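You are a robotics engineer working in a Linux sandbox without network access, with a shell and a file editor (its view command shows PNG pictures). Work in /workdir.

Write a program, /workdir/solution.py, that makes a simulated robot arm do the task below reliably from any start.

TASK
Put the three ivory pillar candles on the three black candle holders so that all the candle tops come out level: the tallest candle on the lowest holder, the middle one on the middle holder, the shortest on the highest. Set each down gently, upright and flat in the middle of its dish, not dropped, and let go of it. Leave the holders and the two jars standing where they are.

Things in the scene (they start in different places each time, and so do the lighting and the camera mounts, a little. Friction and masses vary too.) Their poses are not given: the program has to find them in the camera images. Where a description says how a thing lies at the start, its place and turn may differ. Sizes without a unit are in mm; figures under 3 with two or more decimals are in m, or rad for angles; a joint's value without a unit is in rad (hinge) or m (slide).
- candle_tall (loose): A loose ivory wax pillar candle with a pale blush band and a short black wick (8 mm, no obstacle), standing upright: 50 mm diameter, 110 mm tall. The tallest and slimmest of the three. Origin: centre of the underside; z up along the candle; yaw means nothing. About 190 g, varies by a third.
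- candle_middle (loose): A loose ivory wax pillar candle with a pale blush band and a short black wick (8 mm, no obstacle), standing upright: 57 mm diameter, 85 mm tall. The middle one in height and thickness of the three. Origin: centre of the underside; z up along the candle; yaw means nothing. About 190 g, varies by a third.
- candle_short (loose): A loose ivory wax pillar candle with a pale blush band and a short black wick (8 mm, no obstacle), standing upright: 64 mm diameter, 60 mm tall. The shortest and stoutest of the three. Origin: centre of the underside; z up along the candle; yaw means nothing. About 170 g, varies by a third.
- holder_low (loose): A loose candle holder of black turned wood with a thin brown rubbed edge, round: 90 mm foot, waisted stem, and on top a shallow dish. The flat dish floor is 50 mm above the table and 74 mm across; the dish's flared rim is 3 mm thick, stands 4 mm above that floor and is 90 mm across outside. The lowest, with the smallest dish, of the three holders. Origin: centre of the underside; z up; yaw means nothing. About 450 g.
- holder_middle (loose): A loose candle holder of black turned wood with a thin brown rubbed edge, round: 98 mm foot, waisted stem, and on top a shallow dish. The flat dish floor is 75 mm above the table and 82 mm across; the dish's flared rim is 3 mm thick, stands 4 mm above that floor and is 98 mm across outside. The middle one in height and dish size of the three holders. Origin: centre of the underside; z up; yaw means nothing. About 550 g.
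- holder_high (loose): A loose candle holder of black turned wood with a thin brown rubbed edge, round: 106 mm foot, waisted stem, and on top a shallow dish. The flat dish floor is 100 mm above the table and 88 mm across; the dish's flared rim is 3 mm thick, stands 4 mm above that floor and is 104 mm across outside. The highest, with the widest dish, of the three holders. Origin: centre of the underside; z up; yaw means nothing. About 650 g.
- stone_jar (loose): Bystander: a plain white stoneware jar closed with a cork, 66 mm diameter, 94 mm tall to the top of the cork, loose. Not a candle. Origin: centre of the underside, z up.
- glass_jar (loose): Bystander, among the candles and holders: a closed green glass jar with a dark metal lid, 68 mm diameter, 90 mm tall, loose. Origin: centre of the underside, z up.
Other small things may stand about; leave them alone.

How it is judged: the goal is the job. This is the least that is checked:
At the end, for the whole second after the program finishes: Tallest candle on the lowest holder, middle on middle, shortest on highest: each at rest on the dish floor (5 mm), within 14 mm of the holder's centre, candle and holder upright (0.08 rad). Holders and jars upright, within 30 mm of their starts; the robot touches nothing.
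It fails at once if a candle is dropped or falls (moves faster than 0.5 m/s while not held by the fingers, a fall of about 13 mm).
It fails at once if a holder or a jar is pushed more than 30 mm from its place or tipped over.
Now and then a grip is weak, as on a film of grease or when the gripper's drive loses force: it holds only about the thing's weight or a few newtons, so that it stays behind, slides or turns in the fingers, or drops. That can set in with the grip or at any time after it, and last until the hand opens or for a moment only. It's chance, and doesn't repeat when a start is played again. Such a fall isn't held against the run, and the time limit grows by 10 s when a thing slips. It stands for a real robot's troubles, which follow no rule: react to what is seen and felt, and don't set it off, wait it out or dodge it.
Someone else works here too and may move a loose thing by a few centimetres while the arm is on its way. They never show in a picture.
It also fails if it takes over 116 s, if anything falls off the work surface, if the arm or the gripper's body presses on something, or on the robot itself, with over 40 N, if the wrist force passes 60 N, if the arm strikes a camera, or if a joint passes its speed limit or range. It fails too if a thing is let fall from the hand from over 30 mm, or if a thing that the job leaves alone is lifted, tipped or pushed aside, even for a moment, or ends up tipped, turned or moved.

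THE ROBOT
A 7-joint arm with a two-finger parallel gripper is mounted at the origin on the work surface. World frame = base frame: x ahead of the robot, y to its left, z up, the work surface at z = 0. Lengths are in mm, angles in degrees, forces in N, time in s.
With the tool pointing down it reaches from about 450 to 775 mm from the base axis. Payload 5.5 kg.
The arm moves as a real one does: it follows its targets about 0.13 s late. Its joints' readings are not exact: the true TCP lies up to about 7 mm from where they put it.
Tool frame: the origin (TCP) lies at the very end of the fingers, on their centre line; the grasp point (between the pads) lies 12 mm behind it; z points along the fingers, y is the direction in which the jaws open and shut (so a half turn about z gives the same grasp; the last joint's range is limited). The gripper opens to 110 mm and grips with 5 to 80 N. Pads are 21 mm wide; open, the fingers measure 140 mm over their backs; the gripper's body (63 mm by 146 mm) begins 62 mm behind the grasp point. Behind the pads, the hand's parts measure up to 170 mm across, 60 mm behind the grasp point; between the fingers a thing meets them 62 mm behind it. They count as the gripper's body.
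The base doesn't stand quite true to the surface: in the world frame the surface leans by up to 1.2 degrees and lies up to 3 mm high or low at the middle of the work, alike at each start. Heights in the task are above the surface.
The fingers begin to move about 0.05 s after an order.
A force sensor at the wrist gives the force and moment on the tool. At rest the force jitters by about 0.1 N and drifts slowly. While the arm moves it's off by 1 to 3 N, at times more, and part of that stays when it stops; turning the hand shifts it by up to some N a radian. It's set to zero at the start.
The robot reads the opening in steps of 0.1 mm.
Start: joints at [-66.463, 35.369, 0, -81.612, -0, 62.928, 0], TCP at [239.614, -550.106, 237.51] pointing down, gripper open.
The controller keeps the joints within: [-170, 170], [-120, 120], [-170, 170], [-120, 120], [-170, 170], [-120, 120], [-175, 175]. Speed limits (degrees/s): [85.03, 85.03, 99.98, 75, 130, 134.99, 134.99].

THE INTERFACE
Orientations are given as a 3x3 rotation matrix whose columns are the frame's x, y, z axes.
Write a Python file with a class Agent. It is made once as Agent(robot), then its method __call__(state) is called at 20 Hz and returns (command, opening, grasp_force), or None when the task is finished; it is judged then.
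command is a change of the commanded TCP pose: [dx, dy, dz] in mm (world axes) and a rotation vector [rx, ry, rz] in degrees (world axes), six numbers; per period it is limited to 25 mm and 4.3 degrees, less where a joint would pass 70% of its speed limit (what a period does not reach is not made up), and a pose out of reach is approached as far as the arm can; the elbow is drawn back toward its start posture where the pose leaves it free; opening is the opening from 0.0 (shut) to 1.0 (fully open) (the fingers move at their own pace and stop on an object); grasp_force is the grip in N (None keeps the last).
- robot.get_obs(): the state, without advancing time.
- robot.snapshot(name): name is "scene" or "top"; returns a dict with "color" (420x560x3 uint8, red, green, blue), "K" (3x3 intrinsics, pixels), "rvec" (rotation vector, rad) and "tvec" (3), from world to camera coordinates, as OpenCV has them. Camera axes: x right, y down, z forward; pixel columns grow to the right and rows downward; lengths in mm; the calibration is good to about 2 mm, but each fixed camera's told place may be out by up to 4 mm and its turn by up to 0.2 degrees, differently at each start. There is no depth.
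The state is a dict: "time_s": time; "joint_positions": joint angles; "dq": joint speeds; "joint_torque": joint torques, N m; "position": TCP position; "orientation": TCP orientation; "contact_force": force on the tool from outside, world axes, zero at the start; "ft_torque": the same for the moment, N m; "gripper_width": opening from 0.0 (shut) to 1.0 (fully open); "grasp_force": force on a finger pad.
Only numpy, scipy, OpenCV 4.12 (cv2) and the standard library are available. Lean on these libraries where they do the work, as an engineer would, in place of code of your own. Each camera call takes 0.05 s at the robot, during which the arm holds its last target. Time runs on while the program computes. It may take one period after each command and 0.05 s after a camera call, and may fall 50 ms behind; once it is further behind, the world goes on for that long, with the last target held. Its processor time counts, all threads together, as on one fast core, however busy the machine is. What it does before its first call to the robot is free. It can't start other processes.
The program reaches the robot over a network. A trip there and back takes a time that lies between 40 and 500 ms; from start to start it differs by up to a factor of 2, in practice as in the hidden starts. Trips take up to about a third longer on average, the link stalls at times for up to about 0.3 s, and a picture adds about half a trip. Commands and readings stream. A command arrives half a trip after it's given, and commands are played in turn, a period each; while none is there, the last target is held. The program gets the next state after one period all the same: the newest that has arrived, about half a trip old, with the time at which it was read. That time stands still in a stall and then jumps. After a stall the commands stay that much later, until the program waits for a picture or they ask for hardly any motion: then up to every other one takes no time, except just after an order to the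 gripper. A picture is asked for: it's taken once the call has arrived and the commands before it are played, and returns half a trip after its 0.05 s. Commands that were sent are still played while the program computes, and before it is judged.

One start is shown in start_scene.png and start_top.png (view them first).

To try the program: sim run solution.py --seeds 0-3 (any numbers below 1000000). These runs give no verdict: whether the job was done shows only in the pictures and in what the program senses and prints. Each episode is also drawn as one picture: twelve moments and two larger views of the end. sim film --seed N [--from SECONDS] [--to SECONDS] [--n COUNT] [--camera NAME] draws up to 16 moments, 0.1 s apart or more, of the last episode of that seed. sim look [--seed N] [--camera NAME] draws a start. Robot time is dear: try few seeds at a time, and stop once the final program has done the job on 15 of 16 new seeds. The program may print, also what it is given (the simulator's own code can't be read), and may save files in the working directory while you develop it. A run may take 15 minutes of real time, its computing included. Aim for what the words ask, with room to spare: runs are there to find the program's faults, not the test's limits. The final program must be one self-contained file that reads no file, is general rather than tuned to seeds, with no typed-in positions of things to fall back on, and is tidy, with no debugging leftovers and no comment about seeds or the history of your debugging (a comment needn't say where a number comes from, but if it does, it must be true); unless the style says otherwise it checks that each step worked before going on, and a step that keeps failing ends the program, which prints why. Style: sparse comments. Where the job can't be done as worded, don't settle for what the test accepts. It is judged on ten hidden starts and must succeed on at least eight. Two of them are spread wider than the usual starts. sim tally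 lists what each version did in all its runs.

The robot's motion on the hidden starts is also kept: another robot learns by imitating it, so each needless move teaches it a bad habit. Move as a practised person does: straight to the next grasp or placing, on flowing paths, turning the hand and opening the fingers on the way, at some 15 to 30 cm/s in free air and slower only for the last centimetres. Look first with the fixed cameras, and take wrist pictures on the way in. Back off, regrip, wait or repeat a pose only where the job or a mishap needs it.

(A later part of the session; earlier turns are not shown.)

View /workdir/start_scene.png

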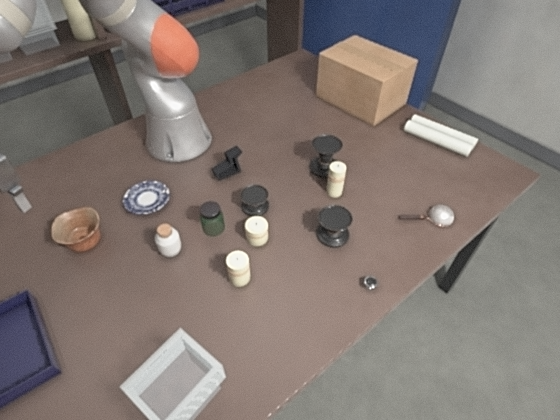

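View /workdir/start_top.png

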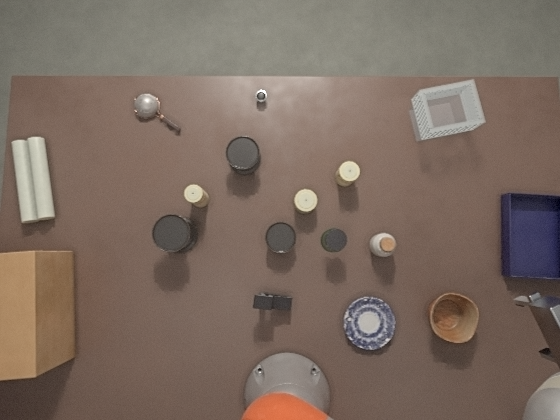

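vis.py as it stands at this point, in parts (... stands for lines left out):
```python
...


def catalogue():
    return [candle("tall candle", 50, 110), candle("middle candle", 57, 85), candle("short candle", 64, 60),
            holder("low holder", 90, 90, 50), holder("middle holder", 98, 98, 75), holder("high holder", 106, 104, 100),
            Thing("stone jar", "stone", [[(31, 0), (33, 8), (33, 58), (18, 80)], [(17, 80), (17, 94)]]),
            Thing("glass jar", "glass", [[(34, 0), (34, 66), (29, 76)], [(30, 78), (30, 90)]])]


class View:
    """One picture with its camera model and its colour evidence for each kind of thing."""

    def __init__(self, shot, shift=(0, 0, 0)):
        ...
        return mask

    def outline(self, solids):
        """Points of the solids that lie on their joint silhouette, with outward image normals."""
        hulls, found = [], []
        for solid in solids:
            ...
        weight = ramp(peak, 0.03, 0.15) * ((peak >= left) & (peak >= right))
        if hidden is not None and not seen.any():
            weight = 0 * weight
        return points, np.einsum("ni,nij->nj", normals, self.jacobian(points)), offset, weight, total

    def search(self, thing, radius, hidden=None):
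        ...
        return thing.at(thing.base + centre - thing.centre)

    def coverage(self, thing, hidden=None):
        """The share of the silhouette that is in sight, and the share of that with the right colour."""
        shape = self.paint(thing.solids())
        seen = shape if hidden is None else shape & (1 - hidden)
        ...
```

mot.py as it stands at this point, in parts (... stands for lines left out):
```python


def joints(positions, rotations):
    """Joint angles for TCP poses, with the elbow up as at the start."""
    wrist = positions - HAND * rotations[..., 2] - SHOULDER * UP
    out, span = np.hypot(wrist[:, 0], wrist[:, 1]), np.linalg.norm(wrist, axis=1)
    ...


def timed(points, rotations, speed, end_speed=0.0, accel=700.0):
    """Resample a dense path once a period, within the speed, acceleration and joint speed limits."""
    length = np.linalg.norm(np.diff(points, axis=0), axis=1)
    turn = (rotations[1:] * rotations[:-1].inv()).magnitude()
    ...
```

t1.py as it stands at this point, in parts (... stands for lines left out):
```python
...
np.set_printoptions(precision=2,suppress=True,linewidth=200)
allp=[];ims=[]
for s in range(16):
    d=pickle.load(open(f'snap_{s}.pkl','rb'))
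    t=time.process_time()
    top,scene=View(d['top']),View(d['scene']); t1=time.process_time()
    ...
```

```bash
cd /workdir; cat > solution.py <<'E'
"""Stand three pillar candles on three holders so that their tops come out level.

Things are found by fitting their known outlines to the two fixed cameras. Just above each grasp and
each dish the scene camera measures hand, candle and holder together, which cancels most calibration
error. Candles are set down by touch. Lengths are in mm, angles in rad.
"""
from dataclasses import dataclass, field, replace
from itertools import permutations, product

import cv2
import numpy as np
from scipy.optimize import linear_sum_assignment
from scipy.spatial.transform import Rotation, Slerp

cv2.setNumThreads(1)

PERIOD = 0.05
FULL_OPENING = 110.0
PAD_DEPTH = 12.0
JOINT_SPEEDS = np.radians([85, 85, 100, 75, 130, 135, 135])
JOINT_RANGES = np.radians([170, 120, 170, 120, 170, 120, 175])
SHOULDER, UPPER_ARM, FOREARM, HAND = 360.0, 420.0, 400.0, 283.5
SURFACE_SLOPE = np.array([0.002, 0.011])  # the cell's fixed lean, averaged from stereo pictures
RIM = 4.0

TRAVEL_SPEED = 280.0
APPROACH_SPEED = 130.0
TOUCH_SPEED = 8.0
CARRY_GRIP = 30.0
SETTING_GRIP = 7.0
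HOVER = 25.0
MAX_TRIES = 5

AXES = np.eye(3)
UP = AXES[2]
FLAT = np.array([1.0, 1.0, 0.0])
SURFACE_NORMAL = np.r_[-SURFACE_SLOPE, 1] / np.linalg.norm(np.r_[SURFACE_SLOPE, 1])
ON_SURFACE = 50 * np.c_[np.eye(2), SURFACE_SLOPE]
CIRCLE = np.array([[np.cos(a), np.sin(a)] for a in np.linspace(0, 2 * np.pi, 28, endpoint=False)])


class Mishap(Exception):
    """A step went wrong and may be tried again."""


class GiveUp(Exception):
    """The job cannot be finished."""


def unit(v):
    return v / np.linalg.norm(v)


def ramp(x, low, high):
    return np.clip((x - low) / (high - low), 0, 1)


def ease(x):
    return x * x * (3 - 2 * x)


def apart(a, b):
    return np.linalg.norm((a - b)[..., :2], axis=-1)


def turn(axis, angle):
    return Rotation.from_rotvec(axis * angle).as_matrix()


def on_surface(point):
    return np.r_[point[:2], SURFACE_SLOPE @ (point[:2] - [550, 0])]


def corners(low, high):
    return np.array(list(product(*zip(low, high))), float)


# Shapes

@dataclass
class Thing:
    """A solid of revolution made of convex parts, each a list of (radius, height) rings."""
    name: str
    kind: str
    parts: list
    base: np.ndarray = None
    axis: np.ndarray = field(default_factory=SURFACE_NORMAL.copy)

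    @property
    def radius(self):
        return max(r for part in self.parts for r, _ in part)

    @property
    def height(self):
        return max(z for part in self.parts for _, z in part)

    @property
    def centre(self):
        return self.base + self.axis * self.height / 2

    @property
    def dish(self):
        return self.base + self.axis * (self.height - RIM)

    @property
    def upright(self):
        return self.axis[2] > 0.9

    def at(self, base, axis=None):
        return replace(self, base=base, axis=self.axis if axis is None else axis)

    def moved(self, rotation, shift):
        return self.at(rotation @ self.base + shift, rotation @ self.axis)

    def solids(self):
        u = unit(np.cross(self.axis, AXES[np.argmin(np.abs(self.axis))]))
        ring = CIRCLE @ [u, np.cross(self.axis, u)]
        return [np.vstack([self.base + r * ring + z * self.axis for r, z in part]) for part in self.parts]

    def columns(self):
        """The space it takes, as rows of x, y, radius and top."""
        if self.upright:
            return [[*self.base[:2], self.radius, self.base[2] + self.height]]
        spine = self.base + np.linspace(0.1, 0.9, 4)[:, None] * self.height * self.axis
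        return [[x, y, self.radius, z + self.radius] for x, y, z in spine]


def catalogue():
    things = [Thing(name, "candle", [[(d / 2, 0), (d / 2, h)]])
              for name, d, h in (("tall candle", 50, 110), ("middle candle", 57, 85), ("short candle", 64, 60))]
    things += [Thing(name, "holder", [[(dish / 2, h + 1), (dish / 2, h + RIM)], [(foot / 2, 0), (foot / 2, 7)]])
               for name, foot, dish, h in
               (("low holder", 90, 90, 50), ("middle holder", 98, 98, 75), ("high holder", 106, 104, 100))]
    return things + [Thing("stone jar", "stone", [[(31, 0), (33, 8), (33, 58), (18, 80)], [(17, 80), (17, 94)]]),
                     Thing("glass jar", "glass", [[(34, 0), (34, 66), (28, 76)], [(28, 78), (28, 90)]])]


HOLDER_FOR = {"tall candle": "low holder", "middle candle": "middle holder", "short candle": "high holder"}


def hand_boxes(width):
    """The gripper's body and fingers as they look in pictures, in the tool frame."""
    half = width / 2
    return np.array([[(-24, -72.5, -145), (24, 72.5, -77)],
                     [(-10, half + 4, -77), (10, half + 15, 0)], [(-10, -half - 15, -77), (10, -half - 4, 0)]])


def hand_points(width):
    """Points on the hand's outer envelope, in the tool frame."""
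    half = width / 2
    fingers = product((-11, 11), (-half - 15, -half, half, half + 15), (0, -36))
    body = product((-32, 32), np.linspace(-73, 73, 7), (-73, -145))
    slides = product((-11, 11), (-max(half + 30, 73), max(half + 30, 73)), (-68,))
    wrist = [np.c_[r * CIRCLE[::2], np.full(14, -z)] for r, z in ((55, 150), (80, 230), (90, 300))]
    return np.vstack([list(fingers), list(body), list(slides), *wrist])


def arm_solids(state):
    """Generous shapes of what the robot hides: wrist, forearm and upper arm."""
    q = np.radians(state["joint_positions"])
    back = -state["orientation"][:, 2]
    shoulder, wrist = SHOULDER * UP, state["position"] + HAND * back
    elbow = shoulder + UPPER_ARM * Rotation.from_euler("ZY", q[:2]).apply(UP)
    links = [Thing("", "", [[(48, 146), (60, 200), (85, 260), (85, 370)]], state["position"], back)]
    links += [Thing("", "", [[(100, -60), (100, np.linalg.norm(b - a) + 60)]], a, unit(b - a))
              for a, b in ((wrist, elbow), (elbow, shoulder))]
    return [link.solids()[0] for link in links]


# Vision

class View:
    """One picture with its camera model and its colour evidence for each kind of thing."""

    def __init__(self, shot, shift=0.0):
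        self.K = np.asarray(shot["K"])
        self.R = cv2.Rodrigues(np.asarray(shot["rvec"], float))[0]
        self.eye = -self.R.T @ np.ravel(shot["tvec"]) + shift
        r, g, b = cv2.split(cv2.GaussianBlur(shot["color"].astype(np.float32), (0, 0), 0.7))
        self.blush = r - g
        light = (r + g + b) / 3 + 10
        red, yellow = self.blush / light, (g - b) / light
        azimuth, reach = np.mgrid[-0.9:0.9:30j, 400:800:10j].reshape(2, -1)
        patch = self.project(np.c_[reach * np.cos(azimuth), reach * np.sin(azimuth), 0 * reach])
        table_red = float(np.percentile(self.sample(red, patch), 65))
        ivory = yellow - 0.5 * red
        red /= table_red
        bare = (np.abs(red[::8, ::8] - 1) < 0.35).astype(np.float32) + 1e-3
        table_light = cv2.GaussianBlur(light[::8, ::8] * bare, (0, 0), 4) / cv2.GaussianBlur(bare, (0, 0), 4)
        self.light = light = light / cv2.resize(table_light, light.shape[::-1])
        self.plain = ramp(red, 0.75, 0.35)
        self.foreign = (np.abs(red - 1) > 0.5) | (light > 1.5)
        self.evidence = {
            "candle": ramp(light, 0.95, 1.3) * ramp(ivory, 0.015, 0.055),
            "holder": ramp(red, 0.8, 0.45) * ramp(light, 1.25, 1.0),
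            "stone": ramp(light, 1.1, 1.35) * np.maximum(ramp(ivory, 0.05, 0.02), ramp(red, 0.9, 1.3)),
            "glass": ramp(red, 0.6, 0.2) * ramp(light, 1.3, 1.05)}
        dark = -0.8 * light - 1.0 * np.clip(red, 0, 1.2)
        self.contrast = {"candle": light, "stone": light, "holder": dark, "glass": dark}

    def project(self, points):
        h = (points - self.eye) @ (self.K @ self.R).T
        return h[..., :2] / h[..., 2:]

    def jacobian(self, points):
        m = self.K @ self.R
        h = (points - self.eye) @ m.T
        return (m[:2] - (h[:, :2] / h[:, 2:])[:, :, None] * m[2]) / h[:, 2, None, None]

    def lift(self, pixel, z):
        ray = self.R.T @ np.linalg.solve(self.K, [*pixel, 1])
        return self.eye + ray * (z - self.eye[2]) / ray[2]

    def distance(self, thing):
        return np.linalg.norm(thing.centre - self.eye)

    @staticmethod
    def sample(image, pixels):
        grid = np.asarray(pixels, np.float32)
        values = cv2.remap(image, grid.reshape(len(grid), -1, 2), None, cv2.INTER_LINEAR,
                           borderMode=cv2.BORDER_REPLICATE)
        return values.reshape(grid.shape[:-1])

    def paint(self, solids, grow=0):
        mask = np.zeros(self.light.shape, np.uint8)
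        for solid in solids:
            hull = cv2.convexHull(np.round(self.project(solid) * 16).astype(np.int32))
            cv2.fillConvexPoly(mask, hull, 1, shift=4)
            if grow:
                cv2.polylines(mask, [hull], True, 1, 2 * grow, shift=4)
        return mask

    def outline(self, solids):
        """Points of the solids that lie on their joint silhouette, with outward image normals."""
        hulls = []
        for solid in solids:
            pixels = self.project(solid)
            order = cv2.convexHull(pixels.astype(np.float32), returnPoints=False).ravel()
            order = np.r_[order, order[0]]
            run = np.r_[0, np.cumsum(np.linalg.norm(np.diff(pixels[order], axis=0), axis=1))]
            s = np.arange(1.0, run[-1], 2.0)
            i = np.searchsorted(run, s) - 1
            a, b, length = order[i], order[i + 1], (run[i + 1] - run[i])[:, None]
            points = solid[a] + (solid[b] - solid[a]) * (s - run[i])[:, None] / length
            hulls.append((points, (pixels[b] - pixels[a])[:, ::-1] * [1, -1] / length, self.project(points)))
        points, normals, pixels = (np.vstack(part) for part in zip(*hulls))
        outer = np.all([(pixels @ n.T - (p * n).sum(1)).max(1) > -0.01 for _, n, p in hulls], axis=0)
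        return points[outer], normals[outer]

    def edges(self, thing, span, hidden):
        """Silhouette points, their image motion per mm, and the offset and strength of the edge at each."""
        points, normals = self.outline(thing.solids())
        pixels = self.project(points)
        steps = np.arange(-span - 1, span + 1.1, 0.5)
        profile = self.sample(self.contrast[thing.kind], pixels[:, None] + steps[:, None] * normals[:, None])
        fall = profile[:, :-2] - profile[:, 2:]
        best = 1 + np.argmax(fall[:, 1:-1] * (1 - 0.3 * (steps[2:-2] / span) ** 2), axis=1)
        left, peak, right = (fall[np.arange(len(best)), best + k] for k in (-1, 0, 1))
        offsets = steps[best + 1] + np.clip((right - left) / np.maximum(2 * peak - left - right, 1e-6), -2, 2) / 4
        weights = ramp(peak, 0.03, 0.15) * (peak >= np.maximum(left, right))
        seen = slice(None) if hidden is None else self.sample(hidden, pixels) == 0
        return [a[seen] for a in (points, np.einsum("ni,nij->nj", normals, self.jacobian(points)), offsets, weights)]

    def search(self, thing, radius, hidden=None):
        """Slide a thing sideways to where its silhouette best matches its colour."""
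        shape = self.paint(thing.solids())
        x, y, w, h = cv2.boundingRect(shape)
        if not w:
            return thing
        reach = int(radius * self.K[0, 0] / self.distance(thing)) + 1
        inside = np.pad(shape[y:y + h, x:x + w], 3).astype(np.float32)
        template = 2 * inside - cv2.dilate(inside, cv2.getStructuringElement(cv2.MORPH_ELLIPSE, (7, 7)))
        size, middle = (w + 6 + 2 * reach, h + 6 + 2 * reach), (x + (w - 1) / 2, y + (h - 1) / 2)
        evidence = cv2.getRectSubPix(self.evidence[thing.kind], size, middle) - 0.4
        if hidden is not None:
            evidence *= 1 - cv2.getRectSubPix(hidden, size, middle)
        v, u = np.mgrid[-reach:reach + 1, -reach:reach + 1]
        best = np.argmax(cv2.matchTemplate(evidence, template, cv2.TM_CCORR) - 0.3 * np.hypot(u, v))
        centre = self.lift(self.project(thing.centre) + [u.flat[best], v.flat[best]], thing.centre[2])
        return thing.at(thing.base + on_surface(centre) - on_surface(thing.centre))

    def coverage(self, thing, hidden=None):
        """The share of the silhouette that is in sight, and the share of that with the right colour."""
        shape = self.paint(thing.solids())
        x, y, w, h = cv2.boundingRect(shape)
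        box = np.s_[y:y + h, x:x + w]
        seen = shape[box] > (0 if hidden is None else hidden[box])
        count = seen.sum()
        return count / max(shape[box].sum(), 1), self.evidence[thing.kind][box][seen].sum() / max(count, 1)

    def band_side(self, candle, hidden):
        """Positive if the blush band lies toward the candle's top, as it should."""
        side = unit(np.cross(candle.axis, self.eye - candle.centre))
        front = np.cross(side, candle.axis)
        angle, level = np.mgrid[-0.7:0.7:7j, 0.1:0.22:4j].reshape(2, -1, 1)
        skin = candle.centre + candle.radius * (np.cos(angle) * front + np.sin(angle) * side)
        upper, lower = (self.project(skin + sign * level * candle.height * candle.axis) for sign in (1, -1))
        seen = (self.sample(hidden, upper) == 0) & (self.sample(hidden, lower) == 0)
        return np.mean((self.sample(self.blush, upper) - self.sample(self.blush, lower)) * seen)

    def hand_error(self, state, covers):
        """How far the hand is seen from where the joints put it, or None if it cannot be made out."""
        position, rotation = state["position"], state["orientation"]
        boxes = hand_boxes(state["gripper_width"] * FULL_OPENING)
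        eye = (self.eye - position) @ rotation
        hidden = self.paint(arm_solids(state)[:1] + covers, 1)
        pixels, normals = [], []
        for box, spacing in zip(boxes, (6, 3, 3)):
            facing = np.array([eye < box[0], eye > box[1]])
            for k, a, b in product(range(3), (0, 1), (0, 1)):
                i, j = (k + 1) % 3, (k + 2) % 3
                if facing[a, i] or facing[b, j]:
                    along = np.arange(box[0, k] + spacing / 2, box[1, k], spacing)[:, None]
                    edge = position + (along * AXES[k] + box[a, i] * AXES[i] + box[b, j] * AXES[j]) @ rotation.T
                    line = self.project(edge)
                    seen = line[self.sample(hidden, line) == 0]
                    pixels += list(seen)
                    normals += [unit(line[-1] - line[0])[::-1] * [1, -1]] * len(seen)
            hidden |= self.paint([position + corners(*boxes[0]) @ rotation.T], 3)
        if len(pixels) < 40:
            return None
        pixels, normals = np.array(pixels), np.array(normals)
        across = pixels[:, None] + np.arange(-9.5, 9.6, 0.25)[:, None] * normals[:, None]
        light, plain = self.sample(self.light, across), self.sample(self.plain, across)
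        strength = np.hypot(light[:, 4:] - light[:, :-4], 0.4 * (plain[:, 4:] - plain[:, :-4]))
        strength /= strength + 0.12
        shifts = np.mgrid[-6:6:37j, -6:6:37j].reshape(2, -1).T
        scores = strength[np.arange(len(pixels)), np.round((shifts @ normals.T + 9) * 4).astype(int)].mean(1)
        if scores.max() < np.median(scores) + 0.08:
            return None
        shift = shifts[np.argmax(scores - 0.001 * (shifts ** 2).sum(1))]
        # One camera leaves depth open: take the likeliest error, height being the best known.
        image = self.jacobian((position - 60 * rotation[:, 2])[None])[0]
        spread = np.diag([4.0, 4.0, 2.5]) ** 2
        return spread @ image.T @ np.linalg.solve(image @ spread @ image.T + 0.1 * np.eye(2), shift)


def refine(thing, sights, moves=ON_SURFACE, turns=(), spans=(3, 2)):
    """Fit a thing's outline in (view, hidden) pairs; returns it and a quality from 0 to 1.

    Moves and turns are the directions in which it is free, scaled by how far it may be off.
    """
    moves, turns = np.reshape(moves, (-1, 3)), np.reshape(turns, (-1, 3))
    total = np.zeros(len(moves) + len(turns) + 1)
    for span in spans:
        found = [view.edges(thing, span, hidden) for view, hidden in sights]
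        points, rows, offsets, strengths = (np.concatenate(part) for part in zip(*found))
        if len(points) < 8:
            return thing, 0.0
        # The last unknown swells the outline, which takes up blur and glare.
        a = np.c_[rows @ moves.T, np.cross(points - thing.centre, rows) @ turns.T, np.full(len(rows), 0.4)]
        weights = strengths
        for scale in (2.0, 1.0, 0.7, 0.7):
            step = np.linalg.solve((a.T * weights) @ a + np.eye(len(total)), (a.T * weights) @ offsets - total)
            weights = strengths / (1 + ((offsets - a @ step) / scale) ** 2) ** 2
        total[:-1] += step[:-1]
        axis = turn(step[len(moves):-1] @ turns, 1) @ thing.axis
        thing = thing.at(thing.centre + step[:len(moves)] @ moves - axis * thing.height / 2, axis)
    misses = offsets - a @ np.r_[step[:-1], np.clip(step[-1], -1, 1)]
    shares, colours = np.array([view.coverage(thing, hidden) for view, hidden in sights]).T
    return thing, (np.mean(strengths / (1 + misses ** 4)) + colours @ shares / max(shares.sum(), 1e-6)) / 2


def blobs(mask, smallest, largest):
    """Centres and radii, in pixels, of the discs that fit in a mask."""
    mask = cv2.morphologyEx(mask.astype(np.uint8), cv2.MORPH_CLOSE, np.ones((3, 3), np.uint8))
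    depth = cv2.distanceTransform(mask, cv2.DIST_L2, 5)
    while True:
        _, radius, _, pixel = cv2.minMaxLoc(depth)
        if radius < smallest:
            return
        cv2.circle(depth, pixel, int(1.6 * radius), 0, -1)
        if radius <= largest:
            yield pixel, radius


def in_work_area(point):
    return point[0] > 0 and 340 < np.hypot(*point[:2]) < 860


def survey(top, scene):
    """Find and tell apart the things; returns each as fitted in the top and in the scene picture."""
    spots = []
    for kinds in (("candle", "stone"), ("holder", "glass")):
        for pixel, radius in blobs(top.evidence[kinds[0]] + top.evidence[kinds[1]] > 0.5, 6, 24):
            place = top.lift(pixel, 60)
            if in_work_area(place):
                spots.append((kinds, pixel, radius * np.linalg.norm(place - top.eye) / top.K[0, 0]))
    things, fits = catalogue(), {}
    scores = np.zeros((len(things), len(spots)))
    for (i, thing), (j, (kinds, pixel, radius)) in product(enumerate(things), enumerate(spots)):
        if thing.kind in kinds and abs(radius - thing.radius) < 16:
            guess = top.search(thing.at(on_surface(top.lift(pixel, 0.7 * thing.height))), 12)
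            upper, quality = refine(guess, [(top, None)], spans=(2, 2))
            if quality > 0.35:
                lower, confirmed = refine(scene.search(upper, 16), [(scene, None)], spans=(2, 2))
                fits[i, j] = upper, lower
                scores[i, j] = (quality + confirmed) / 2 - apart(upper.base, lower.base) / 400
    return [fits[pair] for pair in zip(*linear_sum_assignment(-scores)) if scores[pair] > 0.45]


def align_cameras(top, scene, fits):
    """The smallest shifts of the two cameras that make them agree on where things stand."""
    rows, gaps = [], []
    for upper, lower in fits:
        rays = [upper.centre - view.eye for view in (top, scene)]
        effects = [np.c_[np.eye(2), -ray[:2] / ray[2]] for ray in rays]
        rows.append(np.c_[effects[0], -effects[1]])
        gaps.append((lower.base - upper.base)[:2])
    rows, gaps = np.vstack(rows), np.concatenate(gaps)
    weights = np.ones(len(gaps))
    for _ in range(4):
        shifts = np.linalg.solve((rows.T * weights) @ rows + 0.4 * np.eye(6), (rows.T * weights) @ gaps)
        weights = 1 / (1 + ((gaps - rows @ shifts) / 3) ** 2)
    return {"top": shifts[:3], "scene": shifts[3:]}


def find_clutter(top, scene, things):
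    """Columns for whatever else stands about: the space that is not bare table in either picture."""
    cells = np.mgrid[100:920:12, -700:700:12, 0:1].reshape(3, -1).T.astype(float)
    reach = np.hypot(cells[:, 0], cells[:, 1])
    cells = cells[(reach > 280) & (reach < 920)]
    for thing in things:
        cells = cells[apart(cells, thing.base) > thing.radius + 22]
    levels = np.arange(10, 170, 15)
    voxels = cells[:, None] + levels[:, None] * UP
    known = top.paint([solid for thing in things for solid in thing.solids()], 3)
    masks = ((top, top.foreign > known), (scene, scene.foreign))
    filled = np.all([view.sample(mask.astype(np.uint8), view.project(voxels)) for view, mask in masks], axis=0)
    tops = (filled * levels).max(1)
    solid = (tops > 30) & (filled.sum(1) >= 3)
    return np.c_[cells[solid, :2], np.full(solid.sum(), 8.0), tops[solid]]


# Planning

def joints(positions, rotations):
    """Joint angles for TCP poses, with the elbow up as at the start."""
    wrist = positions - HAND * rotations[..., 2] - SHOULDER * UP
    out, span = np.hypot(wrist[:, 0], wrist[:, 1]), np.linalg.norm(wrist, axis=1)
    bend = np.arccos(np.clip((span ** 2 - UPPER_ARM ** 2 - FOREARM ** 2) / (2 * UPPER_ARM * FOREARM), -1, 1))
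    swing = np.arctan2(wrist[:, 1], wrist[:, 0])
    lean = np.arctan2(out, wrist[:, 2]) - np.arctan2(FOREARM * np.sin(bend), UPPER_ARM + FOREARM * np.cos(bend))
    m = Rotation.from_euler("ZY", np.c_[swing, lean + bend]).as_matrix().transpose(0, 2, 1) @ rotations
    return np.c_[swing, lean, 0 * lean, -bend, np.arctan2(m[:, 1, 2], m[:, 0, 2]),
                 np.arccos(np.clip(m[:, 2, 2], -1, 1)), np.arctan2(m[:, 2, 1], -m[:, 2, 0])]


def reachable(positions, rotations):
    q = joints(positions, rotations)
    return (np.abs(q) < JOINT_RANGES - 0.03).all(1) & (q[:, 3] < -0.15) & (q[:, 5] > 0.25)


def between(first, last, shares):
    return Slerp([0, 1], Rotation.from_matrix([first, last]))(shares).as_matrix()


def nearby(columns, points, margin):
    flat = points.reshape(-1, 3)[:, :2]
    room = columns[:, 2:3] + margin
    return columns[((columns[:, :2] > flat.min(0) - room) & (columns[:, :2] < flat.max(0) + room)).all(1)]


def side_gaps(points, columns):
    return np.hypot(points[..., :1] - columns[:, 0], points[..., 1:2] - columns[:, 1]) - columns[:, 2]


def clearance(positions, rotations, shape, columns):
    """For each pose, the least gap between the hand and the columns, up to 60 mm."""
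    points = positions[:, None] + shape @ rotations.transpose(0, 2, 1)
    columns = nearby(columns, points, 60)
    gaps = np.maximum(side_gaps(points, columns), points[..., 2:] - columns[:, 3])
    return gaps.min(axis=(1, 2), initial=60)


def crowding(gap):
    return (np.maximum(45 - gap, 0) / 18) ** 2 + np.maximum(10 - gap, 0)


def grasp_poses(candle):
    """Candidate TCP poses: from above if it stands, slanted from its top end if it lies."""
    if candle.upright:
        down = unit(np.cross(AXES[1], candle.axis))
        level = np.c_[-down, np.cross(candle.axis, down), -candle.axis]
        rotations = Rotation.from_rotvec(np.outer(np.radians(np.arange(0, 360, 10)), candle.axis)).as_matrix() @ level
        depth = min(46, 0.58 * candle.height)
        return np.tile(candle.base + (candle.height - depth) * candle.axis, (len(rotations), 1)), rotations
    jaw = unit(np.cross(UP, candle.axis))
    rotations = []
    for slant, side in product(np.radians([30, 45, 55]), (1, -1)):
        along = -np.cos(slant) * np.cross(candle.axis, jaw) - np.sin(slant) * candle.axis
        rotations.append(np.c_[np.cross(side * jaw, along), side * jaw, along])
    rotations = np.array(rotations)
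    pads = candle.base + (candle.height - min(candle.height / 2 - 3, 38)) * candle.axis
    return pads + PAD_DEPTH * rotations[:, :, 2], rotations


def setting_poses(held, rotation, holder):
    """Candidate TCP poses that stand the held candle in the middle of the dish, the least turned first."""
    righting = Rotation.align_vectors([holder.axis], [rotation @ held.axis])[0].as_matrix()
    spins = Rotation.from_rotvec(np.outer(np.radians(np.arange(0, 360, 10)), holder.axis)).as_matrix()
    rotations = spins @ righting @ rotation
    return holder.dish - rotations @ held.base, rotations


def route(start, first, goal, last, shape, columns, rise, margin):
    """A rounded arch from one pose to another that keeps the shape's points above everything."""
    length = apart(goal, start)

    def sweep(u):
        line = start + u[:, None] * (goal - start)
        reach = np.hypot(line[:, 0], line[:, 1])
        # Bow outward where the straight line would come too close to the base.
        bow = np.maximum(min(470, reach[0], reach[-1]) - reach, 0) / np.maximum(4 * u * (1 - u), 0.3)
        line *= FLAT * (1 + bow.max() * 4 * u * (1 - u) / reach)[:, None]
        return line, between(first, last, ease(u))

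    stations = np.linspace(0, 1, 41)
    line, rotations = sweep(stations)
    points = line[:, None] + shape @ rotations.transpose(0, 2, 1)
    columns = nearby(columns, points, margin)
    away = np.minimum(apart(points, points[0]), apart(points, points[-1]))
    near = side_gaps(points, columns) < np.minimum(0.7 * away, 30)[..., None]
    tops = np.where(near, columns[:, 3], 0).max(axis=2, initial=0)
    floor = (tops + np.minimum(0.5 * margin + 0.5 * away, margin) - points[..., 2]).max(1)
    floor[[0, -1]] = 0

    t = np.linspace(0, 1, 25)[:, None]
    bend = min(0.5, 70 / max(length, 1))
    lead = np.clip(0.25 * length, 1, 45)
    heights = np.array([start[2] + (rise + lead if rise else 0), goal[2] + lead])
    for _ in range(25):
        up, down = np.array([0, heights[0]]), np.array([1, heights[1]])
        leave = np.array([0, max(start[2] + rise, heights[0] - 60)])
        arrive = np.array([1, max(goal[2], heights[1] - 60)])
        ahead, behind = up + bend * (down - up), down + bend * (up - down)
        curve = np.vstack([(1 - t) ** 2 * a + 2 * t * (1 - t) * b + t ** 2 * c
                           for a, b, c in ((leave, up, ahead), (behind, down, arrive))])
        short = floor - np.interp(stations, *curve.T)
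        worst = np.argmax(short)
        if short[worst] < 1:
            break
        share = np.array([1 - stations[worst], stations[worst]])
        heights += min(short[worst], 20) * share / (share @ share)
    curve = np.vstack([[0, start[2]], curve, [1, goal[2]]])
    run = np.r_[0, np.cumsum(np.linalg.norm(np.diff(curve, axis=0) * [max(length, 30), 1], axis=1))]
    s = np.linspace(0, run[-1], int(run[-1] / 3) + 10)
    line, rotations = sweep(np.clip(np.interp(s, run, curve[:, 0]), 0, 1))
    return line + np.interp(s, run, curve[:, 1])[:, None] * UP, rotations


def timed(points, rotations, speed, end_speed=0.0, accel=800.0):
    """Resample a dense path once a period, within the speed, acceleration and joint speed limits."""
    turns = Rotation.from_matrix(rotations)
    legs = np.diff(points, axis=0)
    length, angle = np.linalg.norm(legs, axis=1), (turns[1:] * turns[:-1].inv()).magnitude()
    q = np.unwrap(joints(points, rotations), axis=0)
    joint_time = (np.abs(np.diff(q, axis=0)) / JOINT_SPEEDS).max(1) / 0.6
    ds = np.hypot(length, 100 * angle) + 1e-6
    limit = ds / (np.max([length / speed, angle / np.radians(75), joint_time], axis=0) + 1e-8)
    curvature = np.linalg.norm(np.diff(legs / ds[:, None], axis=0), axis=1) / ds[1:] + 1e-6
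    v = np.r_[0, np.min([limit[1:], limit[:-1], np.sqrt(2 * accel / curvature)], axis=0), end_speed]
    for i in range(len(ds)):
        v[i + 1] = min(v[i + 1], (v[i] ** 2 + 2 * accel * ds[i]) ** 0.5)
    for i in reversed(range(len(ds))):
        v[i] = min(v[i], (v[i + 1] ** 2 + 2 * accel * ds[i]) ** 0.5)
    t = np.r_[0, np.cumsum(2 * ds / (v[1:] + v[:-1]))]
    ticks = np.linspace(0, t[-1], int(np.ceil(t[-1] / PERIOD)) + 1)[1:]
    return zip(np.column_stack([np.interp(ticks, t, c) for c in points.T]), Slerp(t, turns)(ticks).as_matrix())


class Agent:
    """Runs the job as a generator that yields one command a period."""

    def __init__(self, robot):
        self.robot = robot
        self.state = self.position = self.rotation = None
        self.velocity = np.zeros(3)
        self.opening, self.grip = FULL_OPENING, CARRY_GRIP
        self.hand_error = np.zeros(3)
        self.shifts = {"top": 0.0, "scene": 0.0}
        self.things, self.seated, self.lost = {}, set(), set()
        self.clutter = self.overview = None
        self.held = None  # the candle in the fingers, in the tool frame
        self.job = self.run()

    def __call__(self, state):
        self.state = state
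        try:
            return next(self.job, None)
        except GiveUp as reason:
            print(f"Stopped: {reason}")
            return None

    # Moving

    @property
    def width(self):
        return self.state["gripper_width"] * FULL_OPENING

    def step(self, position, rotation):
        self.velocity = position - self.position
        command = np.r_[self.velocity, Rotation.from_matrix(rotation @ self.rotation.T).as_rotvec(degrees=True)]
        self.position, self.rotation = position, rotation
        return command, min(self.opening / FULL_OPENING, 1.0), self.grip

    def wait(self, periods, until=lambda: False):
        for _ in range(periods):
            if until():
                return
            yield self.step(self.position, self.rotation)

    def settle(self):
        yield from self.wait(6)
        yield from self.wait(20, lambda: np.abs(self.state["dq"]).max() < 0.5)
        self.position, self.rotation = self.state["position"].copy(), self.state["orientation"].copy()

    def check_grip(self):
        if self.held is not None and self.width < 2 * self.held.radius - 8:
            name, self.held = self.held.name, None
            self.lost.add(name)
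            for share in (0.8, 0.75, 0.65, 0.5):
                yield self.step(self.position + share * self.velocity, self.rotation)
            raise Mishap(f"the {name} slipped out of the fingers")

    def follow(self, points, rotations, speed, end_speed=0.0, until=lambda: False):
        """Run along a path; returns whether the condition cut it short."""
        for position, rotation in timed(points, rotations, speed, end_speed):
            yield from self.check_grip()
            if until():
                return True
            yield self.step(position, rotation)
        return False

    def straight(self, goal, speed, rotation=None, **options):
        """Move mostly up or down, making any sideways correction in the first third."""
        u = np.linspace(0, 1, 40)
        early = ease(ramp(u, 0, 0.35))
        points = self.position + np.c_[early, early, u] * (goal - self.position)
        rotations = between(self.rotation, self.rotation if rotation is None else rotation, early)
        return (yield from self.follow(points, rotations, speed, **options))

    def columns(self, things, without=()):
        return np.vstack([self.clutter] + [t.columns() for name, t in things.items() if name not in without])

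    def choose(self, poses, name, width):
        """Pose indices, best first: clear of the neighbours, with little turning and the fingers in view."""
        positions, rotations = poses
        gaps = clearance(positions, rotations, hand_points(width), self.columns(self.things, [name]))
        turning = Rotation.from_matrix(rotations @ self.rotation.T).magnitude()
        end_on = np.abs(rotations[:, :, 1] @ unit((self.overview.eye - positions[0]) * FLAT))
        slant = np.arccos(np.clip(-rotations[:, 2, 2], -1, 1))
        cost = crowding(gaps) + 0.6 * turning + 0.6 * end_on ** 4 + np.abs(slant - np.pi / 4)
        usable = reachable(positions, rotations) & (gaps > 2)
        return [i for i in np.argsort(cost) if usable[i]]

    def travel(self, poses, ranking, above, opening=None):
        """Arch over to a point above the best of the poses that can be reached; returns its index."""
        shape, columns = hand_points(max(self.width, opening or 0)), self.columns(self.things, self.lost)
        tips = self.position + self.hand_error
        if self.held is None:
            under = columns[side_gaps(tips, columns) < 0, 3]
            rise, margin = max(under.max(initial=0) + 5 - tips[2], 0), 25
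        else:
            shape = np.vstack([shape, self.held.solids()[0][::3]])
            columns = self.columns(self.things, [self.held.name, *self.lost])
            rise, margin = (40 if self.things[self.held.name].centre[2] + 45 > tips[2] else 0), 40
        for i in ranking:
            goal = poses[0][i] + above * UP
            points, rotations = route(tips, self.rotation, goal, poses[1][i], shape, columns, rise, margin)
            points -= self.hand_error
            if reachable(points[5:], rotations[5:]).all():
                break
        else:
            raise GiveUp("no clear, reachable pose for the hand")

        def open_when_clear():
            if opening and self.position[2] >= points[0, 2] + rise - 1:
                self.opening = opening

        yield from self.follow(points, rotations, TRAVEL_SPEED, until=open_when_clear)
        yield from self.wait(1)
        return i

    # Looking

    def snap(self, camera):
        shot = self.robot.snapshot(camera)
        self.state = self.robot.get_obs()
        return View(shot, self.shifts[camera])

    def held_in_world(self):
        return self.held.moved(self.state["orientation"], self.state["position"] + self.hand_error)

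    def covers(self, view, thing):
        """The other things that hide a thing or could be mistaken for it."""
        others = [t for name, t in self.things.items() if name not in self.lost]
        if self.held is not None:
            others = [t for t in others if t.name != self.held.name] + [self.held_in_world()]
        return [solid for t in others if t.name != thing.name and apart(t.base, thing.base) < 400
                and (t.kind == thing.kind or view.distance(t) < view.distance(thing)) for solid in t.solids()]

    def robot_mask(self, view):
        place, rotation = self.state["position"] + self.hand_error, self.state["orientation"]
        hand = [place + corners(*box) @ rotation.T for box in hand_boxes(self.width)]
        return view.paint(arm_solids(self.state) + hand, 2)

    def sight(self, view, robot_mask, thing):
        return view, robot_mask | view.paint(self.covers(view, thing), 2)

    def track(self, view, robot_mask, name):
        """Update where a thing stands; returns "seen", "hidden" or "missing"."""
        thing = self.things[name]
        sight = self.sight(view, robot_mask, thing)
        turns = () if thing.upright else 0.3 * UP
        share, colour = view.coverage(thing, sight[1])
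        if share < 0.2:
            return "hidden"
        found, quality = refine(view.search(thing, 65, sight[1]), [sight], turns=turns)
        if apart(found.base, thing.base) > 6:
            stayed, as_before = refine(thing, [sight], turns=turns)
            if as_before > quality - 0.05:
                found, quality = stayed, as_before
        if quality > 0.55 and view.coverage(found, sight[1])[0] > 0.25:
            self.things[name] = found
            return "seen"
        return "missing" if colour < 0.3 and share > 0.4 else "hidden"

    def look(self, target):
        """Measure the hand and everything near it; returns the scene view, its robot mask and the target's status."""
        view = self.snap("scene")
        if np.linalg.norm(self.state["position"] - self.position) > 5:
            yield from self.settle()
            view = self.snap("scene")
        tips = Thing("", "", [[(0, 0)]], self.state["position"])
        error = view.hand_error(self.state, [s for t in self.things.values() for s in t.solids()
                                             if view.distance(t) < view.distance(tips) - 60])
        if error is not None:
            self.hand_error = error
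        mask = self.robot_mask(view)
        busy = self.lost | {target, self.held and self.held.name}
        for name in sorted(self.things, key=lambda n: view.distance(self.things[n])):
            if name not in busy:
                self.track(view, mask, name)
        status = self.track(view, mask, target)
        if status != "seen":
            top = self.snap("top")
            if self.track(top, self.robot_mask(top), target) == "seen":
                status = "seen"
        return view, mask, status

    def measure_held(self, view, mask):
        """Update how the candle sits in the fingers, where it may have slid or turned."""
        expected, rotation = self.held_in_world(), self.state["orientation"]
        origin = self.state["position"] + self.hand_error
        sight, jaw = [self.sight(view, mask, expected)], rotation[:, 1]
        moves = [2 * rotation[:, 0], 1.5 * jaw, 5 * UP]
        found, quality = refine(expected, sight, moves, spans=(4, 2))
        if quality < 0.7:
            pads = origin - PAD_DEPTH * rotation[:, 2]
            for slide, angle in product((0, 12, 24, 36), (0, 0.35, -0.35, 0.8, -0.8, 1.3, -1.3)):
                swing = turn(jaw, angle)
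                guess = expected.moved(swing, pads - swing @ pads - slide * UP)
                other, better = refine(guess, sight, moves, 0.2 * jaw * (angle != 0), spans=(4, 2))
                better -= 0.05 + 0.05 * (angle != 0)
                if better > quality and view.coverage(other, sight[0][1])[0] > 0.25:
                    found, quality = other, better
        if quality > 0.5:
            self.held = found.moved(rotation.T, -rotation.T @ origin)

    def spot(self, name):
        """Look for a stray candle, standing or lying; returns it or None."""
        candle = self.things[name]
        others = [t for n, t in self.things.items() if n != name and n not in self.lost]
        sights = []
        for camera in ("top", "scene"):
            view = self.snap(camera)
            twins = [t.solids()[0] for t in others if t.kind == "candle"]
            sights.append((view, self.robot_mask(view) | view.paint(twins, 2)))
        best, record = None, 0.55
        for view, hidden in sights:
            for pixel, _ in blobs((view.evidence["candle"] > 0.5) > hidden, 4.5, 16):
                place = view.lift(pixel, 30)
                if not in_work_area(place):
                    continue
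                floors = [t.dish[2] for t in others if t.kind == "holder"
                          and apart(view.lift(pixel, t.dish[2] + 35), t.base) < t.radius + 10]
                for floor, heading in product([on_surface(place)[2], *floors], [None, *np.arange(6) * np.pi / 6]):
                    standing = heading is None
                    axis = SURFACE_NORMAL if standing else turn(UP, heading)[:, 0]
                    centre = view.lift(pixel, floor + (candle.height / 2 if standing else candle.radius))
                    guess = view.search(candle.at(centre - axis * candle.height / 2, axis), 35, hidden)
                    clear = [(v, h | v.paint(self.covers(v, guess), 1)) for v, h in sights]
                    turns = () if standing else [0.3 * UP, 0.03 * np.cross(UP, axis)]
                    found, quality = refine(guess, clear, [*ON_SURFACE, UP], turns, spans=(4, 3, 2))
                    if quality > record and sum(v.coverage(found, h)[0] for v, h in clear) > 0.7:
                        side = sum(v.band_side(found, h) for v, h in clear)
                        flipped = side < (-3 if standing else 0)
                        best = found.at(found.base + found.axis * found.height, -found.axis) if flipped else found
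                        record = quality
        return best

    def step_aside(self):
        """Swing the arm out of the cameras' way."""
        swing = turn(UP, -0.7 if np.arctan2(self.position[1], self.position[0]) > -0.6 else 1.3)
        goal = swing @ (560 * unit(self.position * FLAT)) + 260 * UP
        upright = Rotation.align_vectors([-UP], [self.rotation[:, 2]])[0].as_matrix() @ self.rotation
        yield from self.travel(([goal], [swing @ upright]), [0], 0, FULL_OPENING)

    def recover(self, name):
        """Find a candle again once it has come to rest."""
        before, misses = None, 0
        while misses < 3:
            found = self.spot(name)
            if found is None:
                misses += 1
                yield from self.step_aside()
            elif before is not None and np.linalg.norm(found.centre - before.centre) < 4:
                if found.axis[2] < -0.7:
                    raise GiveUp(f"the {name} has landed upside down")
                self.things[name] = found
                self.lost.discard(name)
                return
            else:
                misses += 0.2
                yield from self.wait(4)
            before = found
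        raise GiveUp(f"the {name} cannot be found within reach")

    # The job

    def take_stock(self):
        for _ in range(3):
            top, scene = self.snap("top"), self.snap("scene")
            fits = survey(top, scene)
            missing = {*HOLDER_FOR, *HOLDER_FOR.values()} - {thing.name for thing, _ in fits}
            if not missing:
                break
        else:
            raise GiveUp(f"cannot find the {', '.join(sorted(missing))}")
        self.shifts = align_cameras(top, scene, fits)
        top.eye, scene.eye = top.eye + self.shifts["top"], scene.eye + self.shifts["scene"]
        for thing, _ in fits:
            self.things[thing.name] = refine(thing, [(top, None), (scene, None)], spans=(4, 2))[0]
        self.clutter, self.overview = find_clutter(top, scene, self.things.values()), scene

    def plan_order(self):
        """The order with the least travel, crowding and hiding of things from the scene camera."""
        view, known = self.overview, {}

        def difficulty(name, done):
            things = dict(self.things, **{n: self.things[n].at(self.things[HOLDER_FOR[n]].dish) for n in done})
            holder, cost = things[HOLDER_FOR[name]], 0.0
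            for candle, target in ((things[name], things[name]), (things[name].at(holder.dish), holder)):
                positions, rotations = grasp_poses(candle)
                shape, columns = hand_points(2 * candle.radius + 36), self.columns(things, [name])
                cost += crowding(clearance(positions[:18], rotations[:18], shape, columns).max())
                front = [s for n, t in things.items() if n != name and view.distance(t) < view.distance(target)
                         for s in t.solids()]
                cost += 6 * (1 - view.coverage(target, view.paint(front, 2))[0]) ** 2
            return cost

        def total(order):
            cost, place = 0.0, self.position
            for i, name in enumerate(order):
                key = name, frozenset(order[:i])
                if key not in known:
                    known[key] = difficulty(*key)
                cost += known[key] + apart(place, self.things[name].base) / 300
                place = self.things[HOLDER_FOR[name]].base
            return cost

        return min(permutations(HOLDER_FOR), key=total)

    def pick(self, name):
        diameter = 2 * self.things[name].radius
        for _ in range(MAX_TRIES):
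            candle = self.things[name]
            poses = grasp_poses(candle)
            opening = diameter + 36
            ranking = self.choose(poses, name, opening)
            if not ranking:
                opening = diameter + 16
                ranking = self.choose(poses, name, opening)
            above = max(c[3] for c in candle.columns()) + HOVER - poses[0][:, 2].min()
            i = yield from self.travel(poses, ranking, above, opening)
            if (yield from self.look(name))[2] == "missing":
                self.lost.add(name)
                raise Mishap(f"the {name} is no longer where it was")
            poses = grasp_poses(self.things[name])
            goal, rotation = poses[0][i], poses[1][i]
            if apart(goal - self.hand_error, self.position) < 14 and self.still_clear(poses, i, name, opening):
                break
        else:
            raise Mishap(f"the {name} does not keep still")

        rest = self.state["contact_force"]
        if (yield from self.straight(goal - self.hand_error, APPROACH_SPEED, rotation,
                                     until=lambda: np.linalg.norm(self.state["contact_force"] - rest) > 10)):
            yield from self.straight(self.state["position"] + 40 * UP, TRAVEL_SPEED)
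            raise Mishap(f"the hand bumped into something beside the {name}")
        yield from self.wait(2)
        self.opening, self.grip = 0.0, CARRY_GRIP
        yield from self.wait(20, lambda: self.state["grasp_force"] > 0.7 * CARRY_GRIP)
        if abs(self.width - diameter) > 5 or self.state["grasp_force"] < 0.5 * CARRY_GRIP:
            self.opening = opening
            yield from self.wait(20, lambda: self.width > opening - 10)
            raise Mishap(f"no firm grip on the {name}")
        self.held = self.things[name].moved(rotation.T, -rotation.T @ goal)

    def still_clear(self, poses, i, name, width):
        """Whether the chosen pose is still about as clear of the neighbours as any."""
        gaps = clearance(*poses, hand_points(width), self.columns(self.things, [name]))
        return gaps[i] > min(14, gaps[reachable(*poses)].max(initial=0) - 5)

    def touch_down(self, goal, rotation):
        """Lower the candle until the dish carries it. The grip is eased so that it gives before the wrist does."""
        free = self.state["contact_force"][2]

        def load():
            return self.state["contact_force"][2] - free

        if self.position[2] > goal[2] + 12:
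            yield from self.straight(goal + 8 * UP, APPROACH_SPEED, rotation, end_speed=30, until=lambda: load() > 7)
        self.grip = SETTING_GRIP
        for _ in range(120):
            yield from self.check_grip()
            z = self.state["position"][2]
            if load() > 2.5:
                yield self.step(np.r_[self.position[:2], max(self.position[2], z - 0.3)], self.rotation)
                yield from self.wait(4)
                if load() > 1.2:
                    return
            elif z < goal[2] - 15:
                break
            else:
                speed = np.clip(5 * (self.position[2] - goal[2]), TOUCH_SPEED, 30)
                lowest = min(z - 0.3 * speed, self.position[2])
                yield self.step(np.r_[self.position[:2], max(self.position[2] - speed * PERIOD, lowest)], self.rotation)
        self.grip = CARRY_GRIP
        yield from self.straight(self.position + 40 * UP, APPROACH_SPEED)
        raise Mishap("the dish was not felt under the candle")

    def place(self, name):
        target = HOLDER_FOR[name]
        opening = 2 * self.held.radius + 26
        for _ in range(MAX_TRIES):
            poses = setting_poses(self.held, self.rotation, self.things[target])
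            yield from self.travel(poses, self.choose(poses, name, opening), 42)
            view, mask, status = yield from self.look(target)
            yield from self.check_grip()
            if status == "missing":
                raise Mishap(f"the {target} is no longer where it was")
            self.measure_held(view, mask)
            poses = setting_poses(self.held, self.rotation, self.things[target])
            goal, rotation = poses[0][0] - self.hand_error, poses[1][0]
            level = Rotation.from_matrix(rotation @ self.rotation.T).magnitude() < 0.1
            if level and apart(goal, self.position) < 14 and self.still_clear(poses, 0, name, opening):
                break
        else:
            raise Mishap(f"cannot line the {name} up with the {target}")

        for _ in range(3):
            yield from self.touch_down(goal, rotation)
            view = self.snap("scene")
            mask = self.robot_mask(view)
            self.track(view, mask, target)
            dish, candle = self.things[target].dish, self.held_in_world()
            candle = candle.at(np.r_[candle.base[:2], dish[2]])
            found, quality = refine(candle, [self.sight(view, mask, candle)], 0.1 * ON_SURFACE, spans=(4, 2))
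            off = (dish - (found if quality > 0.6 else candle).base) * FLAT
            if np.linalg.norm(off) < 6.5:
                break
            self.grip = CARRY_GRIP
            goal = self.position + off
            yield from self.straight(self.position + 7 * UP, APPROACH_SPEED)
            yield from self.straight(goal + 7 * UP, APPROACH_SPEED)
            yield from self.settle()
        else:
            raise Mishap(f"the {name} will not centre on the {target}")

        self.things[name], self.held = candle.at(dish - off, SURFACE_NORMAL), None
        self.opening = opening
        yield from self.wait(20, lambda: self.width > opening - 20)
        if self.width < opening - 20:
            raise GiveUp("the fingers do not open")
        self.seated.add(name)

    def inspect(self):
        """Lift the hand clear and check that every candle in sight still stands on its dish."""
        top = max(self.things[name].base[2] + self.things[name].height for name in HOLDER_FOR)
        yield from self.straight(np.r_[self.position[:2], top + 50], TRAVEL_SPEED)
        yield from self.wait(2)
        view = self.snap("scene")
        mask = self.robot_mask(view)
        for name, target in HOLDER_FOR.items():
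            status = self.track(view, mask, target), self.track(view, mask, name)
            if status[1] == "missing":
                self.lost.add(name)
                self.seated.discard(name)
            elif status == ("seen", "seen") and apart(self.things[name].base, self.things[target].dish) > 10:
                self.seated.discard(name)

    def run(self):
        self.position, self.rotation = self.state["position"].copy(), self.state["orientation"].copy()
        self.take_stock()
        order = self.plan_order()
        tries = dict.fromkeys(order, 0)
        while len(self.seated) < len(order):
            name = next(n for n in order if n not in self.seated)
            tries[name] += 1
            if tries[name] > MAX_TRIES:
                raise GiveUp(f"the {name} is not in place after {MAX_TRIES} tries")
            try:
                if name in self.lost:
                    yield from self.recover(name)
                if self.held is None:
                    yield from self.pick(name)
                yield from self.place(name)
                if len(self.seated) == len(order):
                    yield from self.inspect()
            except Mishap as mishap:
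                print(f"Trying again: {mishap}")
        print("All three candles stand on their holders.")
E
cat > t1.py <<'E'
import pickle,time,sys
from solution import *
np.set_printoptions(precision=2,suppress=True,linewidth=200)
class R:
    def __init__(s,d): s.d=d
    def snapshot(s,n): return s.d[n]
    def get_obs(s): return None
res=[];ims=[]
for s in range(16):
    d=pickle.load(open(f'snap_{s}.pkl','rb'))
    a=Agent(R(d));a.position=np.array([240,-550,237.])
    t=time.process_time();a.take_stock();t1=time.process_time();o=a.plan_order();t2=time.process_time()
    top,scene=View(d['top'],a.shifts['top']),View(d['scene'],a.shifts['scene'])
    U=[refine(t,[(top,None)]) for t in a.things.values()];L=[refine(t,[(scene,scene.paint(a.covers(scene,t),2))]) for t in a.things.values()]
    print(s,len(U),'t %.2f %.2f'%(t1-t,t2-t1),np.r_[a.shifts['top'],a.shifts['scene']].round(1),len(a.clutter),[n[0] for n in o],np.array([q for _,q in U]),np.array([q for _,q in L]))
    if len(U)==8:
      e=[unit((scene.eye-u.base)*FLAT) for u,_ in U]
      res.append([[(l.base-u.base)@k,np.cross(k,l.base-u.base)[2]] for (u,_),(l,_),k in zip(U,L,e)])
    if s in(0,1,6,7,12,15):
      im=d['top']['color'][...,::-1].copy()
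      for c in a.clutter: cv2.circle(im,tuple(top.project(c[[0,1,3]]*[1,1,0]).round().astype(int)),1,(0,255-int(c[3]*1.5),int(c[3]*1.5)),-1)
      for t in a.things.values(): cv2.putText(im,t.name[:2]+t.name.split()[1][0].upper(),tuple(top.project(t.base).astype(int)),0,.4,(255,255,0))
      ims.append(im)
cv2.imwrite('z.png',np.vstack([np.hstack(ims[:3]),np.hstack(ims[3:])]))
res=np.array(res);print(res.mean(0).T,res.std(0).T,np.abs(res).max(0).T,sep='\n')
E
OMP_NUM_THREADS=1 python3 t1.py
```

View /workdir/z.png

```text
0 8 t 0.16 0.03 [-4.2  0.6 -0.   4.2 -0.6 -3.6] 789 ['m', 's', 't'] [0.69 0.77 0.82 0.77 0.9  0.52 0.49 0.7 ] [0.79 0.78 0.72 0.67 0.65 0.47 0.8  0.81]
Traceback (most recent call last):
  File "/workdir/t1.py", line 12, in <module>
    t=time.process_time();a.take_stock();t1=time.process_time();o=a.plan_order();t2=time.process_time()
                          ~~~~~~~~~~~~^^
  File "/workdir/solution.py", line 840, in take_stock
    raise GiveUp(f"cannot find the {', '.join(sorted(missing))}")
solution.GiveUp: cannot find the high holder
```

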